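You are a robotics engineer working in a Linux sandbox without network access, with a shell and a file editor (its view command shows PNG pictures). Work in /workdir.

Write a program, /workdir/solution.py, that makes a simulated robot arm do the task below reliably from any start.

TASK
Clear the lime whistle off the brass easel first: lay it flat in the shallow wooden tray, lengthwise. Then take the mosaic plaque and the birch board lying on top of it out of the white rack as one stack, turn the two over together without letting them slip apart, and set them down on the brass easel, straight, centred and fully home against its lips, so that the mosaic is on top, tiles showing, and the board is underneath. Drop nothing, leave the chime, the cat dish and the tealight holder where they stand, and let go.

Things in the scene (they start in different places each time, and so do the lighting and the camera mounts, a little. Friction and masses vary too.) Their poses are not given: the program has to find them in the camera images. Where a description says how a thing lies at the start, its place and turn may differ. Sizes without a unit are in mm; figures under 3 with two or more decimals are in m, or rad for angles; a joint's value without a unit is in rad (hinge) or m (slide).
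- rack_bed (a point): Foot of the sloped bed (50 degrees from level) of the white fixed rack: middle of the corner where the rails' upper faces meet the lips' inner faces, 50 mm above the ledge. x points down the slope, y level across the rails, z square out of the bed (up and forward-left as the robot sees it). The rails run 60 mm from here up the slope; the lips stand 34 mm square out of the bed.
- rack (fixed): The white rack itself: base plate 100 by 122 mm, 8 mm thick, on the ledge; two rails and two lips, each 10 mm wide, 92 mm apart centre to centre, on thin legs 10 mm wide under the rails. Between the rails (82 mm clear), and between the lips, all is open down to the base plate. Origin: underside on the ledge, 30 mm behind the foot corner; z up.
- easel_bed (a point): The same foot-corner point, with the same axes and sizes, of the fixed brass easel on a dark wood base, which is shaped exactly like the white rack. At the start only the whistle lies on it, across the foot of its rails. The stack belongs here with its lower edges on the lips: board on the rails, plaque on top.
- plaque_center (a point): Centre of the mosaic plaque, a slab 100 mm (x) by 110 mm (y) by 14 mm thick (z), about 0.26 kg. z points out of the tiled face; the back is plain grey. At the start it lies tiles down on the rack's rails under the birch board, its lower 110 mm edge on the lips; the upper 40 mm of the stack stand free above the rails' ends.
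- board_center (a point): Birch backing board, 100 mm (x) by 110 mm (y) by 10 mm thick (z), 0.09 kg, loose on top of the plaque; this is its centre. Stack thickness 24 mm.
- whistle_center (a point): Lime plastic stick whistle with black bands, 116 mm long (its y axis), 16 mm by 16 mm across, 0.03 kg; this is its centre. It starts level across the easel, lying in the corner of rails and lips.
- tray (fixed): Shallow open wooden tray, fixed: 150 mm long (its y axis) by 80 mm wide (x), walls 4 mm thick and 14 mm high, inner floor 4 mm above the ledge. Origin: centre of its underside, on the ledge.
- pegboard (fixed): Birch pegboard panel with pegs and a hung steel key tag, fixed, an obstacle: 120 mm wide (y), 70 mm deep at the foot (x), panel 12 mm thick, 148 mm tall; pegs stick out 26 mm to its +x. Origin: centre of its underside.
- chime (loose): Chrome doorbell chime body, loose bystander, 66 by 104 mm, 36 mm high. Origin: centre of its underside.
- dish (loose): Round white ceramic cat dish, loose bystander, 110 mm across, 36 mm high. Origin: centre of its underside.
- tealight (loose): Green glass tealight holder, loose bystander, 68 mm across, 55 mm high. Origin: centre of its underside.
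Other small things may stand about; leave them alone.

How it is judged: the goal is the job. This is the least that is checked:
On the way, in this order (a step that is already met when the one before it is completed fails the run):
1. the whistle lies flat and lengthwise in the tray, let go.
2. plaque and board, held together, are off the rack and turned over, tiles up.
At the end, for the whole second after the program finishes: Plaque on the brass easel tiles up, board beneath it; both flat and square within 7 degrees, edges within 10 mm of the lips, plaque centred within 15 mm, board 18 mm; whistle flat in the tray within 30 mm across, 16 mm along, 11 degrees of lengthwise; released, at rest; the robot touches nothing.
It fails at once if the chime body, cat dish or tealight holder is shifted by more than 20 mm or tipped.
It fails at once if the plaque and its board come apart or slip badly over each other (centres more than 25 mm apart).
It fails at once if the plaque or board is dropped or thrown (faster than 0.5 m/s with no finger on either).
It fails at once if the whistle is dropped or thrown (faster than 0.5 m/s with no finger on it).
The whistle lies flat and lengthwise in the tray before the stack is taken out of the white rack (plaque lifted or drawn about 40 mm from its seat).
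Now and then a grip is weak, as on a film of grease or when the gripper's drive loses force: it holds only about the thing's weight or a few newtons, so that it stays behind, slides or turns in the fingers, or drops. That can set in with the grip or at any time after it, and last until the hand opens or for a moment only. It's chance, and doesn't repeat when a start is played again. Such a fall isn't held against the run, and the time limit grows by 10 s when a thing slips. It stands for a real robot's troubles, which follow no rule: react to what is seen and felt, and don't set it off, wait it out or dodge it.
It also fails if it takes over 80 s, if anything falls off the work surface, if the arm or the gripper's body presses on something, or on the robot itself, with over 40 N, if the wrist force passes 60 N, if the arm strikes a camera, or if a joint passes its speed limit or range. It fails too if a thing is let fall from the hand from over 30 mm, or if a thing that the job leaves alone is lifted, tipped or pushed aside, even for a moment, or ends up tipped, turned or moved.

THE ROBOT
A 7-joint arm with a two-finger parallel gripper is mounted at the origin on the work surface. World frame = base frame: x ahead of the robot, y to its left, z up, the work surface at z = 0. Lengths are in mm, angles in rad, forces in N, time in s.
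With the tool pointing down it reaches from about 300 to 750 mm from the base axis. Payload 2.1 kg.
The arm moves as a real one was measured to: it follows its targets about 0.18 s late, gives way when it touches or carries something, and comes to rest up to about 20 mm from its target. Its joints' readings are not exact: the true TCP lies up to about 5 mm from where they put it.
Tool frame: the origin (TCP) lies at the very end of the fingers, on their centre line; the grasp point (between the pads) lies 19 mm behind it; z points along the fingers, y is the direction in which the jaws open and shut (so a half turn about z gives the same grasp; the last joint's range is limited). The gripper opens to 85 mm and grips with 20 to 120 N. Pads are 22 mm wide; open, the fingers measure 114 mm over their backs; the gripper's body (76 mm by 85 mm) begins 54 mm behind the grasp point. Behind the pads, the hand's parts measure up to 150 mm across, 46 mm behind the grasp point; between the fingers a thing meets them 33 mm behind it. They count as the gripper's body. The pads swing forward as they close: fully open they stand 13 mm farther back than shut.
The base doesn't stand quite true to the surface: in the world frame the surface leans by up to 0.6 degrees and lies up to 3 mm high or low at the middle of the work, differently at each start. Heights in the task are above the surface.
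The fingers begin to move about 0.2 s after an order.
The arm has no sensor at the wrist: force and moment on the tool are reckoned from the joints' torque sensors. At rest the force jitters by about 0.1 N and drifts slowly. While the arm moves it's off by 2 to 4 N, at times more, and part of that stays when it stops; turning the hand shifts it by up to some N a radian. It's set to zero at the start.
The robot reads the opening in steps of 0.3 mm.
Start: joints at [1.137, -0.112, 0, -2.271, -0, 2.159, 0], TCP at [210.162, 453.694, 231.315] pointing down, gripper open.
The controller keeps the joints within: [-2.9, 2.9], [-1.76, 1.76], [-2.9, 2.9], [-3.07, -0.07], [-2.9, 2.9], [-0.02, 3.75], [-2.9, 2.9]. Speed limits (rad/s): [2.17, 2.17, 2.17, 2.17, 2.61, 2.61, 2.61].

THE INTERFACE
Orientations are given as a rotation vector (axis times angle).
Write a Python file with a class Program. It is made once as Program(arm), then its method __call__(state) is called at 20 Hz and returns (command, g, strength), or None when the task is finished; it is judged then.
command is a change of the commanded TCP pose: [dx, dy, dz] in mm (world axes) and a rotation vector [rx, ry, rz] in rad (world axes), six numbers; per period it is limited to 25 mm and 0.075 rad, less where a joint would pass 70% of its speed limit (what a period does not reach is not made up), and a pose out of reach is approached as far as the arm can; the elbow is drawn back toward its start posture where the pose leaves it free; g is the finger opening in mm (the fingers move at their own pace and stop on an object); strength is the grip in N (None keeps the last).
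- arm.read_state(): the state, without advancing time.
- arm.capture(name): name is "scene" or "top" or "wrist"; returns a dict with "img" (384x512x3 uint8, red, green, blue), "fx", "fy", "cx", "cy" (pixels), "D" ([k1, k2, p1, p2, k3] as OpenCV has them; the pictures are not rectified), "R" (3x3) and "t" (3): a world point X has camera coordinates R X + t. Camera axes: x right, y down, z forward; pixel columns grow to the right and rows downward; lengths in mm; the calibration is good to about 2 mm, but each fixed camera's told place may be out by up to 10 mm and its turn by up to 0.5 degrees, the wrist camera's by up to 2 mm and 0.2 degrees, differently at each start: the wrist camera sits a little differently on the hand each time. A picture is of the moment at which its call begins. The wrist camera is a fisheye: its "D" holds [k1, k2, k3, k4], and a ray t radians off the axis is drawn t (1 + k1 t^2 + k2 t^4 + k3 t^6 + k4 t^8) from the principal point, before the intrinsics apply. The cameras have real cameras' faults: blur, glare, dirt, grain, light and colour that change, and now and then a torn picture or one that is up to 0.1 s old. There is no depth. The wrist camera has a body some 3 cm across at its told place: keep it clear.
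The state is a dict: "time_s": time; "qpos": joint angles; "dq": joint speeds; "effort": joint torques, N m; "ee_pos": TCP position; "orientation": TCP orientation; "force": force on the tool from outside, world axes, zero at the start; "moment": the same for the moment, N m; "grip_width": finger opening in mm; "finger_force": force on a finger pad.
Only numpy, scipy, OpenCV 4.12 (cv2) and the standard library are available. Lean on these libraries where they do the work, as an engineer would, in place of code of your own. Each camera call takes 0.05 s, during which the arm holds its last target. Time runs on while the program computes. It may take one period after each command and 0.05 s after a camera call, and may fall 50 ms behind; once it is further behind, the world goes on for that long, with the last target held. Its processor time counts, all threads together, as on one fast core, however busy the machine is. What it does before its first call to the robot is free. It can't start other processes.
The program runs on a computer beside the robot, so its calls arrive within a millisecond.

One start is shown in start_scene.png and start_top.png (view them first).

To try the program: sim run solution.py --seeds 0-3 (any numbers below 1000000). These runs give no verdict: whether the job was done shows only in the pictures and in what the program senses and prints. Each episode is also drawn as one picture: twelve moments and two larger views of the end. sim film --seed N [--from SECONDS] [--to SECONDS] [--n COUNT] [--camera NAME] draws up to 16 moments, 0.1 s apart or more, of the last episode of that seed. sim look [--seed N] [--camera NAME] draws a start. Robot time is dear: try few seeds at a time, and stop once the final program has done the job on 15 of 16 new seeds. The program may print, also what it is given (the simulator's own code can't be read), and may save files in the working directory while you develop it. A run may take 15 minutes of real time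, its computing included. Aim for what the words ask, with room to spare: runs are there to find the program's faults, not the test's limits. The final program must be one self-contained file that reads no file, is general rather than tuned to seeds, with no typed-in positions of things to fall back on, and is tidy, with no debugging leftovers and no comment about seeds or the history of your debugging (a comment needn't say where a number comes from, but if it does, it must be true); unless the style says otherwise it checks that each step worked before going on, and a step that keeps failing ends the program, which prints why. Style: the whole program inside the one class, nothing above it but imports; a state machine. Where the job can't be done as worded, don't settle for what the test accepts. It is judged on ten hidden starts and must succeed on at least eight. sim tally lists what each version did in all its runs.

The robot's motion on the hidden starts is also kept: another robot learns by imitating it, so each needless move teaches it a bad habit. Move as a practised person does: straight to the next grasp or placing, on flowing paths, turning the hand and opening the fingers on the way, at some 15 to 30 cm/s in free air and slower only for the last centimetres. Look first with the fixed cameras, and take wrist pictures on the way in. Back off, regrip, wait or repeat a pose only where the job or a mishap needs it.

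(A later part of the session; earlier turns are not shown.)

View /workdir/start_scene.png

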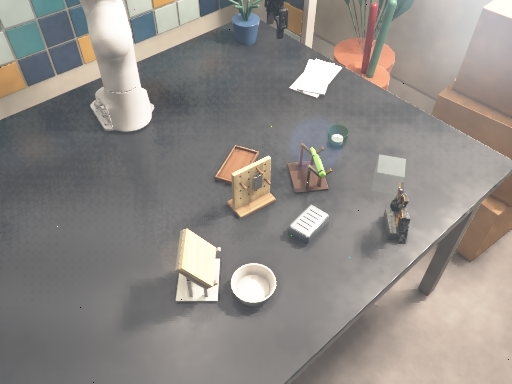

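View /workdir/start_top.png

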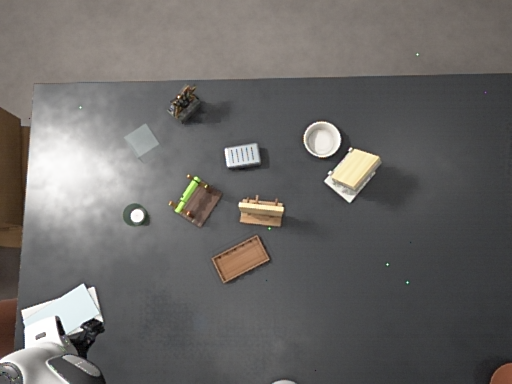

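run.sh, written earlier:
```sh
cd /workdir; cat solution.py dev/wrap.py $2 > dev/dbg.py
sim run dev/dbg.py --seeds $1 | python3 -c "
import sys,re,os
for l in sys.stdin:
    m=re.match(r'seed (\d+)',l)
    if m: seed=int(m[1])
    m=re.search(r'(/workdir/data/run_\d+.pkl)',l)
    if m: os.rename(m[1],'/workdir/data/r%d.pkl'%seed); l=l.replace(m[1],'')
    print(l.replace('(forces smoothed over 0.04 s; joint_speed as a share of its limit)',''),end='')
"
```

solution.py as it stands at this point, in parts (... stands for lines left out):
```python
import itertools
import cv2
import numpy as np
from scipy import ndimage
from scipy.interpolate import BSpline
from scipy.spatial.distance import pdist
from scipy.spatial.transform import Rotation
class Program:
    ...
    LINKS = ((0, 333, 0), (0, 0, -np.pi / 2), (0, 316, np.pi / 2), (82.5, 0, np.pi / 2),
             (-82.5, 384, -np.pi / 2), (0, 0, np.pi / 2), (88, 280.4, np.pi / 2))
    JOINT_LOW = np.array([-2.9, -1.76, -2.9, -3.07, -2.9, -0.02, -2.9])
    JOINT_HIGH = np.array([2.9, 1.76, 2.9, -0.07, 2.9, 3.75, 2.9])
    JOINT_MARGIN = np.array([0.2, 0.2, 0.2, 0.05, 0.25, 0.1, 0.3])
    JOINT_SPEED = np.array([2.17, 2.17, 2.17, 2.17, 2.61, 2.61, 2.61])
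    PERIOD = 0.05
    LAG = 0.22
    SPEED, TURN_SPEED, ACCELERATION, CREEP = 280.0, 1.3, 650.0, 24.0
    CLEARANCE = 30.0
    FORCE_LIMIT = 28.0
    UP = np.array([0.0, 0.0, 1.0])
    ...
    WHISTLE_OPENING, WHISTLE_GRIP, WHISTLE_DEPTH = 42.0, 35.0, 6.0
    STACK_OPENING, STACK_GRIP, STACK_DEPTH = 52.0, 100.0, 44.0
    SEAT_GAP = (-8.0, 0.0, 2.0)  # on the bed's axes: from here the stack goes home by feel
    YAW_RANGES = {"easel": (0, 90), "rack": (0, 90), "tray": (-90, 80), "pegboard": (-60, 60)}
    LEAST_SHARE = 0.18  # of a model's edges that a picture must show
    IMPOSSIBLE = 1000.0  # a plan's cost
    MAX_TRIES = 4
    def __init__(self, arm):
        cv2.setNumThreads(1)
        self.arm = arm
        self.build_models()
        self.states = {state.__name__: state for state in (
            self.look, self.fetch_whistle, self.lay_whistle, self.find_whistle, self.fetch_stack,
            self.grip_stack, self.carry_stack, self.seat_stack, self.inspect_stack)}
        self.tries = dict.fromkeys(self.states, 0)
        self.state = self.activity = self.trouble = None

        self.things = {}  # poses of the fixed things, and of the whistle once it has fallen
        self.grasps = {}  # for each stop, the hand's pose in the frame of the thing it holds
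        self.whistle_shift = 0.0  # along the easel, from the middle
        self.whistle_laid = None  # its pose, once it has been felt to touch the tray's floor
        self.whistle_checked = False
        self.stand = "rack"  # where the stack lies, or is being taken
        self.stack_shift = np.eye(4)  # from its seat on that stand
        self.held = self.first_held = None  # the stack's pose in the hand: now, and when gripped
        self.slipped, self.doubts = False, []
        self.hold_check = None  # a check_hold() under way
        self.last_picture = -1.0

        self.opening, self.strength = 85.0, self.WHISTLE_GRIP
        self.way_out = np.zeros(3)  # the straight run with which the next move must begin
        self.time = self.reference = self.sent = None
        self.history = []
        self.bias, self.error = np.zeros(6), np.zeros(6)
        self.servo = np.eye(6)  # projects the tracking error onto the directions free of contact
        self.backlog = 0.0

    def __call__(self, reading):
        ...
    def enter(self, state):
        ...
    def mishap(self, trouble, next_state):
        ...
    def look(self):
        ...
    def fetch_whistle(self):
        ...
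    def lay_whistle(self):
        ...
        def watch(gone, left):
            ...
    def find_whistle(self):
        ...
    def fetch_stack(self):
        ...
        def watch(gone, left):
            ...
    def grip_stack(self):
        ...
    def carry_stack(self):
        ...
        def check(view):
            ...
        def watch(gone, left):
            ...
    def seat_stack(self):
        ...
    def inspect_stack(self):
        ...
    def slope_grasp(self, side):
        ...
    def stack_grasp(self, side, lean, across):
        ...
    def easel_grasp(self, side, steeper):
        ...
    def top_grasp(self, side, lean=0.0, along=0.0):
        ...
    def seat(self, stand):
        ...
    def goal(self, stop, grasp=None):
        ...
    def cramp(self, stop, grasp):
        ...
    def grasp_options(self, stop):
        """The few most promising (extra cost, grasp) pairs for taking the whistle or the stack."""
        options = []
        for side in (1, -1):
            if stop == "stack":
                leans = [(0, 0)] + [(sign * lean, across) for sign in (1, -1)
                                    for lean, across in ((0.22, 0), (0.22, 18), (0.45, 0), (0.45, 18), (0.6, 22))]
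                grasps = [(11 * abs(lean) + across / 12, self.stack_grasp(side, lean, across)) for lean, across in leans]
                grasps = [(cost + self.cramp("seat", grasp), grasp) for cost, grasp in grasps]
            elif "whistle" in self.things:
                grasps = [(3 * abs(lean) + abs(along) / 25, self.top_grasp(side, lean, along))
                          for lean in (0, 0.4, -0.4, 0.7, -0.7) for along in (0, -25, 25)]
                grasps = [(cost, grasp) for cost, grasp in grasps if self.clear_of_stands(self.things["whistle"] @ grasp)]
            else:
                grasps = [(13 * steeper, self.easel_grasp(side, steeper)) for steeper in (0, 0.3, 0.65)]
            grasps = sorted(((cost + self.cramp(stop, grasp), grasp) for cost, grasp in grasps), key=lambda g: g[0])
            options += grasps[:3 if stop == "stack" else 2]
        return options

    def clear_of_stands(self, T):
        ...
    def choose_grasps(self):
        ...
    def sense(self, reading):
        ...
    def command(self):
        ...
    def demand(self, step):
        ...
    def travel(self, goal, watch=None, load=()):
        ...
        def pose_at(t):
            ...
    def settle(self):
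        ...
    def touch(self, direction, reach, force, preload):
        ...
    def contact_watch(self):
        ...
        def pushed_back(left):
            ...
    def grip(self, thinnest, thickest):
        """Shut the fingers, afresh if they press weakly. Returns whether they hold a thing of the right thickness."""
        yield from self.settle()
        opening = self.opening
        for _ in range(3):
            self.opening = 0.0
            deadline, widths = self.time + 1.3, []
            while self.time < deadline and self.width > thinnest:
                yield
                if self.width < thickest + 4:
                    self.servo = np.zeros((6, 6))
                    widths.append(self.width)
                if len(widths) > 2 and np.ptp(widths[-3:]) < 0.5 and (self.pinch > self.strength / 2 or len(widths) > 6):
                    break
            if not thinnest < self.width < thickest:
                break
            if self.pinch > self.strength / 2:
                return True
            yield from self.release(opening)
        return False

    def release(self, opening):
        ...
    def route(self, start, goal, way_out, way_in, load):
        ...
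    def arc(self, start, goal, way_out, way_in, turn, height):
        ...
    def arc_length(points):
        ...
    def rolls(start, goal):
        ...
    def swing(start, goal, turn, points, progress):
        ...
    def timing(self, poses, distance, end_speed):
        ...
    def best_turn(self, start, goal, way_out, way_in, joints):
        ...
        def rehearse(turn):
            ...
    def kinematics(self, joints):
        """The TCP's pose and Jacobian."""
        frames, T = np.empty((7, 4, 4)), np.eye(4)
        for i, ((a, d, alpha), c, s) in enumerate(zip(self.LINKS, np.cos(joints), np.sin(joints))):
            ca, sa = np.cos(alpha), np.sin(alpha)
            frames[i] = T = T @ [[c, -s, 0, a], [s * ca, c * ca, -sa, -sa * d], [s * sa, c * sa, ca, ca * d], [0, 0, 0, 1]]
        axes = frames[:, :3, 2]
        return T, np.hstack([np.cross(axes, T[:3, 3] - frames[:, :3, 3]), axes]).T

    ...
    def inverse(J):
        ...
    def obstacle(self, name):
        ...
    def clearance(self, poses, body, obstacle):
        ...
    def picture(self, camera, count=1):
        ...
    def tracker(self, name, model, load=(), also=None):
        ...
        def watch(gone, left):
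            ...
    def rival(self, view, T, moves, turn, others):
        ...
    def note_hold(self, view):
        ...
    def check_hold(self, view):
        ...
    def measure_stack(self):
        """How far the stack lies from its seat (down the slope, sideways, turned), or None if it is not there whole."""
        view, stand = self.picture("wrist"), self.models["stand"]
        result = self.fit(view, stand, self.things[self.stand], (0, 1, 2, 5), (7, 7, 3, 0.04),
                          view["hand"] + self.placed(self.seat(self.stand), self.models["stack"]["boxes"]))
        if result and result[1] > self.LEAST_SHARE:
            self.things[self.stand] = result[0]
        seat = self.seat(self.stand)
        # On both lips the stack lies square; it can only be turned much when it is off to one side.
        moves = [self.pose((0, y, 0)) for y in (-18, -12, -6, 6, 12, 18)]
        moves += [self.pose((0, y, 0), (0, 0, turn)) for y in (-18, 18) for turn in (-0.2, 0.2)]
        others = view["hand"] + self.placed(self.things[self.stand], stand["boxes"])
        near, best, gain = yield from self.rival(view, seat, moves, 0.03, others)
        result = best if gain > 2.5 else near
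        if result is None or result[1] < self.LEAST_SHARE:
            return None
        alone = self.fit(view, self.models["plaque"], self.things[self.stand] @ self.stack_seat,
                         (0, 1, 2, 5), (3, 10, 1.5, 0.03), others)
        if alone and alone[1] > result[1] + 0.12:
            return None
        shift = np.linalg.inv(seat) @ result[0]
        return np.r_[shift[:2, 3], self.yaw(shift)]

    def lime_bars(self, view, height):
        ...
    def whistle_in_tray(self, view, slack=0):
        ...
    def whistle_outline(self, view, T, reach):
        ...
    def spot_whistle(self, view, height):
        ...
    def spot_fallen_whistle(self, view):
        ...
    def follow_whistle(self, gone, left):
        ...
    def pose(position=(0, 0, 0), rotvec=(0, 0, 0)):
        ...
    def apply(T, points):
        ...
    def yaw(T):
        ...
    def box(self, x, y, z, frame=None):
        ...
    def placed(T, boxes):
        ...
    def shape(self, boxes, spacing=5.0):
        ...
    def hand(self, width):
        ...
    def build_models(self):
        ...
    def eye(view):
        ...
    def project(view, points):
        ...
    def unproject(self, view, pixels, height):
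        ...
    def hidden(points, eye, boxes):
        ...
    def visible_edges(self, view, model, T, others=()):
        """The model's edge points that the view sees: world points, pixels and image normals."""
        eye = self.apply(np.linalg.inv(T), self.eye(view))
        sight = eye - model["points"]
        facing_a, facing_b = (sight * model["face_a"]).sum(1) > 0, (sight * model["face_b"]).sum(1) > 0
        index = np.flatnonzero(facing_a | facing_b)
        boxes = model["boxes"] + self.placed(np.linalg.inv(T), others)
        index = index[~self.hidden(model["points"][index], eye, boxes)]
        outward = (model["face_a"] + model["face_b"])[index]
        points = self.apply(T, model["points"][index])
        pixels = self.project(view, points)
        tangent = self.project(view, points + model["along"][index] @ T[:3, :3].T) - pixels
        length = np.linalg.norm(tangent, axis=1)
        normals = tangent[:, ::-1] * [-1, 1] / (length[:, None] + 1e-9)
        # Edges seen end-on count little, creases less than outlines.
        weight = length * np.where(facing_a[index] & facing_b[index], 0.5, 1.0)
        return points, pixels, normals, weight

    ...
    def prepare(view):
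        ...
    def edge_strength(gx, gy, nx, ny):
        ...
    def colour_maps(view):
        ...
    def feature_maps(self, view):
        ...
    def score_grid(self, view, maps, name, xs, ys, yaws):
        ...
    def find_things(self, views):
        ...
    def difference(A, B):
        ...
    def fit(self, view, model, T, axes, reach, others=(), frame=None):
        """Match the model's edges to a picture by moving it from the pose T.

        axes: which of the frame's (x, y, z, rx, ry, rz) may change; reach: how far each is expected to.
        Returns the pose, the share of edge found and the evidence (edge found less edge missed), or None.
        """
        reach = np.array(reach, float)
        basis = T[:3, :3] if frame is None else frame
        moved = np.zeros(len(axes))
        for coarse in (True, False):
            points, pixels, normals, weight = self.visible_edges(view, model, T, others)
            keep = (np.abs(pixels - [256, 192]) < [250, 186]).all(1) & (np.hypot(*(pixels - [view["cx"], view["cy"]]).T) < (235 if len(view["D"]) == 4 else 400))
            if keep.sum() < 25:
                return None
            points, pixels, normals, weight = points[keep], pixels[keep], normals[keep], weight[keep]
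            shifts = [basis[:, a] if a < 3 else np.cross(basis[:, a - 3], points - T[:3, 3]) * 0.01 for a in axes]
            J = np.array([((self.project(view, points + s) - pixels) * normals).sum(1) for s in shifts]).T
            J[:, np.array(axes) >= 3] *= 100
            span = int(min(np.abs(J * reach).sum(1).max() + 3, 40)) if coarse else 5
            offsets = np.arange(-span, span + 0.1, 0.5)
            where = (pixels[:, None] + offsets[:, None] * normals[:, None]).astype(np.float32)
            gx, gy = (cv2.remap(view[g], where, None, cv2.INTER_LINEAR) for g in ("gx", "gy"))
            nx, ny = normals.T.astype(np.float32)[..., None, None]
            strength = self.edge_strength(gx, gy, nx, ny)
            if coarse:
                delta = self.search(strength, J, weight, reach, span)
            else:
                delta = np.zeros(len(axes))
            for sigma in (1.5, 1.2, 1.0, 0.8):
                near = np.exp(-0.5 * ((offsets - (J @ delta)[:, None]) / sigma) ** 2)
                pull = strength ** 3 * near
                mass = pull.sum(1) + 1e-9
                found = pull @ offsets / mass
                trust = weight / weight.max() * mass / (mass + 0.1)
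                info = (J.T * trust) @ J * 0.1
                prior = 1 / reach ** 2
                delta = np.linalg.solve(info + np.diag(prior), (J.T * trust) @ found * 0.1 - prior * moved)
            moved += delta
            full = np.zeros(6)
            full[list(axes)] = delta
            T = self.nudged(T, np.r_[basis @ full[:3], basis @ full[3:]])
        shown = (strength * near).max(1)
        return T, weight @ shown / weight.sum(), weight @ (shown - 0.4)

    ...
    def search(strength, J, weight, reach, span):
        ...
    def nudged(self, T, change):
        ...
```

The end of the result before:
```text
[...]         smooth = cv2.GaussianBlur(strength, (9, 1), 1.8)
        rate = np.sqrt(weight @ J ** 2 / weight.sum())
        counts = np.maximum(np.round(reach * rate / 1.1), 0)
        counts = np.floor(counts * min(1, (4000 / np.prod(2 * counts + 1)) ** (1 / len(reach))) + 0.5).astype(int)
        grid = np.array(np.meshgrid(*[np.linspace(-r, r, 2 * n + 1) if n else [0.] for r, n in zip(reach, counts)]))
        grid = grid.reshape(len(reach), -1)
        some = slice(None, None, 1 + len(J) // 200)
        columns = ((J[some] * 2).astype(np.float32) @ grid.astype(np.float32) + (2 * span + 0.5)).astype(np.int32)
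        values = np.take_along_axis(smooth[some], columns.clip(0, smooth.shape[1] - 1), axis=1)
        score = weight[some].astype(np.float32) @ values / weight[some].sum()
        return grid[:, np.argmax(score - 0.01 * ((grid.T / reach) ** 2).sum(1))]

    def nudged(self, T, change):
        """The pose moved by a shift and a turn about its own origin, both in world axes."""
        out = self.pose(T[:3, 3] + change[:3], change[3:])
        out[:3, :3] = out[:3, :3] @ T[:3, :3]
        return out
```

```bash
cd /workdir/dev && cat ed.py s3.py run.sh stage.py; cd ..; awk 'length>120{print FILENAME":"FNR": "length}' solution.py; python3 -m pyflakes solution.py 2>&1 | head; sim tally | tail -30
```

```text
s=open('/workdir/solution.py').read()
def sub(a,b,new):
    global s
    i=s.index(a);j=s.index(b,i);s=s[:i]+new+s[j:]
def rep(a,b):
    global s
    assert s.count(a)==1,(a,s.count(a));s=s.replace(a,b)
def save(): open('/workdir/solution.py','w').write(s)

Logged = Program
class Program(Logged):
    def goal(s, stop, grasp=None):
        T,w=super().goal(stop,grasp)
        if grasp is None and stop=='tray' and s.tries['lay_whistle']==1 and 'W' in MODE:
            tr=s.things['tray']; T=tr@s.pose(WHERE[:3],(0,0,WHERE[3]))@np.linalg.inv(tr)@T
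        if grasp is None and stop=='seat' and s.tries['carry_stack']==1 and 'O' in MODE:
            T=s.pose(s.things['easel'][:3,1]*11)@T
        return T,w
    def check_hold(s, view):
        yield from super().check_hold(view)
        if len(s.doubts)==1 and s.tries['carry_stack']==1 and ('S' in MODE or 'R' in MODE):
            pads=s.pose(s.apply(np.linalg.inv(s.held),np.array([0,0,-19])))
            s.held=s.first_held=s.held@pads@s.pose((-10,0,0),(0,0,.24))@np.linalg.inv(pads)
    def carry_stack(s):
        if 'S' in MODE: s.MAX_TRIES=2
        g=super().carry_stack(); yield next(g); s.MAX_TRIES=4
        return (yield from g)
MODE='WO'; WHERE=(-100,0,-4,-0.3)
cd /workdir; cat solution.py dev/wrap.py $2 > dev/dbg.py
sim run dev/dbg.py --seeds $1 | python3 -c "
import sys,re,os;sys.path.insert(0,'dev');from conv import conv
for l in sys.stdin:
    m=re.match(r'seed (\d+)',l)
    if m: seed=int(m[1])
    m=re.search(r'(/workdir/data/run_\d+.pkl)',l)
    if m: conv(m[1],'/workdir/data/r%d.pkl'%seed); continue
    print(l.replace('(forces smoothed over 0.04 s; joint_speed as a share of its limit)',''),end='')
"

Logged = Program
class Program(Logged):
    def goal(s, stop, grasp=None):
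        T,w=super().goal(stop,grasp)
        if grasp is None and stop=='tray' and s.tries['lay_whistle']==1 and 'W' in MODE:
            tr=s.things['tray']; T=tr@s.pose(WHERE[:3],(0,0,WHERE[3]))@np.linalg.inv(tr)@T
        if grasp is None and stop=='seat' and s.tries['carry_stack']==1 and 'O' in MODE:
            T=s.pose(s.things['easel'][:3,1]*11)@T
        return T,w
    def check_hold(s, view):
        yield from super().check_hold(view)
        if len(s.doubts)==1 and s.tries['carry_stack']==1 and ('S' in MODE or 'R' in MODE):
            pads=s.pose(s.apply(np.linalg.inv(s.held),np.array([0,0,-19])))
            s.held=s.first_held=s.held@pads@s.pose((-10,0,0),(0,0,.24))@np.linalg.inv(pads)
    def carry_stack(s):
        if 'S' in MODE: s.MAX_TRIES=2
        g=super().carry_stack(); yield next(g); s.MAX_TRIES=4
        return (yield from g)
solution.py:359: 121
solution.py:364: 122
solution.py:529: 121
solution.py:669: 123
solution.py:1130: 161
solution.py:1009:9: local variable 'outward' is assigned to but never used
version 1, dev/cap.py: 21 runs, on seeds 0-19,32; peak wrist force 0 N, highest fall 0 mm, largest shift of a thing to be left alone 0 mm
version 2, dev/expl.py: 1 runs, on seeds 7; peak wrist force 1 N, highest fall 0 mm, largest shift of a thing to be left alone 0 mm
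version 3, dev/dbg.py: 1 runs, on seeds 7; peak wrist force 9 N, highest fall 0 mm, largest shift of a thing to be left alone 0 mm
version 4, dev/dbg.py: 4 runs, on seeds 0,5-6,19; peak wrist force 8 N, highest fall 0 mm, largest shift of a thing to be left alone 0 mm
version 5, dev/dbg.py: 8 runs, on seeds 5,20-26; peak wrist force 16 N, highest fall 2 mm, largest shift of a thing to be left alone 0 mm
version 6, dev/dbg.py: 8 runs, on seeds 24,27-33; peak wrist force 60 N, highest fall 19 mm, largest shift of a thing to be left alone 0 mm
version 7, dev/dbg.py: 6 runs, on seeds 27-32; peak wrist force 24 N, highest fall 1 mm, largest shift of a thing to be left alone 0 mm
version 8, dev/dbg.py: 1 runs, on seeds 22; peak wrist force 15 N, highest fall 0 mm, largest shift of a thing to be left alone 0 mm
version 9, dev/dbg.py: 1 runs, on seeds 31; peak wrist force 10 N, highest fall 1 mm, largest shift of a thing to be left alone 0 mm
version 10, dev/dbg.py: 1 runs, on seeds 23; peak wrist force 16 N, highest fall 1 mm, largest shift of a thing to be left alone 0 mm
The program as it stands hasn't run.
```

```bash
cd /workdir/dev && cp ../solution.py sol_v10.py && cat > e20.py <<'EOF'
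from ed import *
rep("""                grasps = [(11 * abs(lean) + across / 12, self.stack_grasp(side, lean, across)) for lean, across in leans]
""","""                grasps = [(11 * abs(lean) + across / 12, self.stack_grasp(side, lean, across))
                          for lean, across in leans]
""")
rep("""                grasps = [(cost, grasp) for cost, grasp in grasps if self.clear_of_stands(self.things["whistle"] @ grasp)]
""","""                grasps = [(cost, grasp) for cost, grasp in grasps
                          if self.clear_of_stands(self.things["whistle"] @ grasp)]
""")
rep("""                if len(widths) > 2 and np.ptp(widths[-3:]) < 0.5 and (self.pinch > self.strength / 2 or len(widths) > 6):
""","""                at_rest = len(widths) > 2 and np.ptp(widths[-3:]) < 0.5
                if at_rest and (self.pinch > self.strength / 2 or len(widths) > 6):
""")
rep("""            frames[i] = T = T @ [[c, -s, 0, a], [s * ca, c * ca, -sa, -sa * d], [s * sa, c * sa, ca, ca * d], [0, 0, 0, 1]]
""","""            link = [[c, -s, 0, a], [s * ca, c * ca, -sa, -sa * d], [s * sa, c * sa, ca, ca * d], [0, 0, 0, 1]]
            frames[i] = T = T @ link
""")
rep("""            keep = (np.abs(pixels - [256, 192]) < [250, 186]).all(1) & (np.hypot(*(pixels - [view["cx"], view["cy"]]).T) < (235 if len(view["D"]) == 4 else 400))
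""","""            keep = (np.abs(pixels - [256, 192]) < [250, 186]).all(1)
            if len(view["D"]) == 4:  # leave out the fisheye's rim
                keep &= np.hypot(*(pixels - [view["cx"], view["cy"]]).T) < 235
""")
rep("""        outward = (model["face_a"] + model["face_b"])[index]
""","")
rep("world points, pixels and image normals.","world points, pixels, image normals and weights.")
rep("""            if coarse:
                delta = self.search(strength, J, weight, reach, span)
            else:
                delta = np.zeros(len(axes))
""","""            delta = self.search(strength, J, weight, reach, span) if coarse else np.zeros(len(axes))
""")
rep("best if gain > 2.5 else near","best if gain > 1.5 else near")
rep("""        self.time = self.reference = self.sent = None
""","""        self.time = self.elapsed = self.tool = self.joints = self.to_joints = None
        self.force = self.width = self.pinch = None
        self.reference = self.sent = None  # the pose the hand should have, and the one the arm was last sent
""")
rep("""        self.backlog = 0.0

""","""        self.backlog = 0.0  # the last step's demand(), before it was cut to size

""")
save()
EOF
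python3 e20.py; cd ..; awk 'length>120{print FILENAME":"FNR": "length}' solution.py; python3 -m pyflakes solution.py
sed -i "s/^MODE=.*/MODE='O'; WHERE=(0,0,0,0)/; s/\[:3,1\]\*11/[:3,1]*13/" dev/s3.py
bash dev/run.sh 34 dev/s3.py | grep -v -e drawn -e printed:
```

```text
seed 34: ran (22.27 s, 1.02 s of it while the program computed)
  peaks : {'wrist_N': 5.4, 'joint_speed': 0.51}
    Done.
    touch True 17.0 g0.7 g1.8 g1.4 g1.8 g0.1 g0.0 g0.0 g0.0 g0.0 g0.0 touch True 12.2 g0.9 fin[-0.5 -0.9 -0.2]
1 run
```

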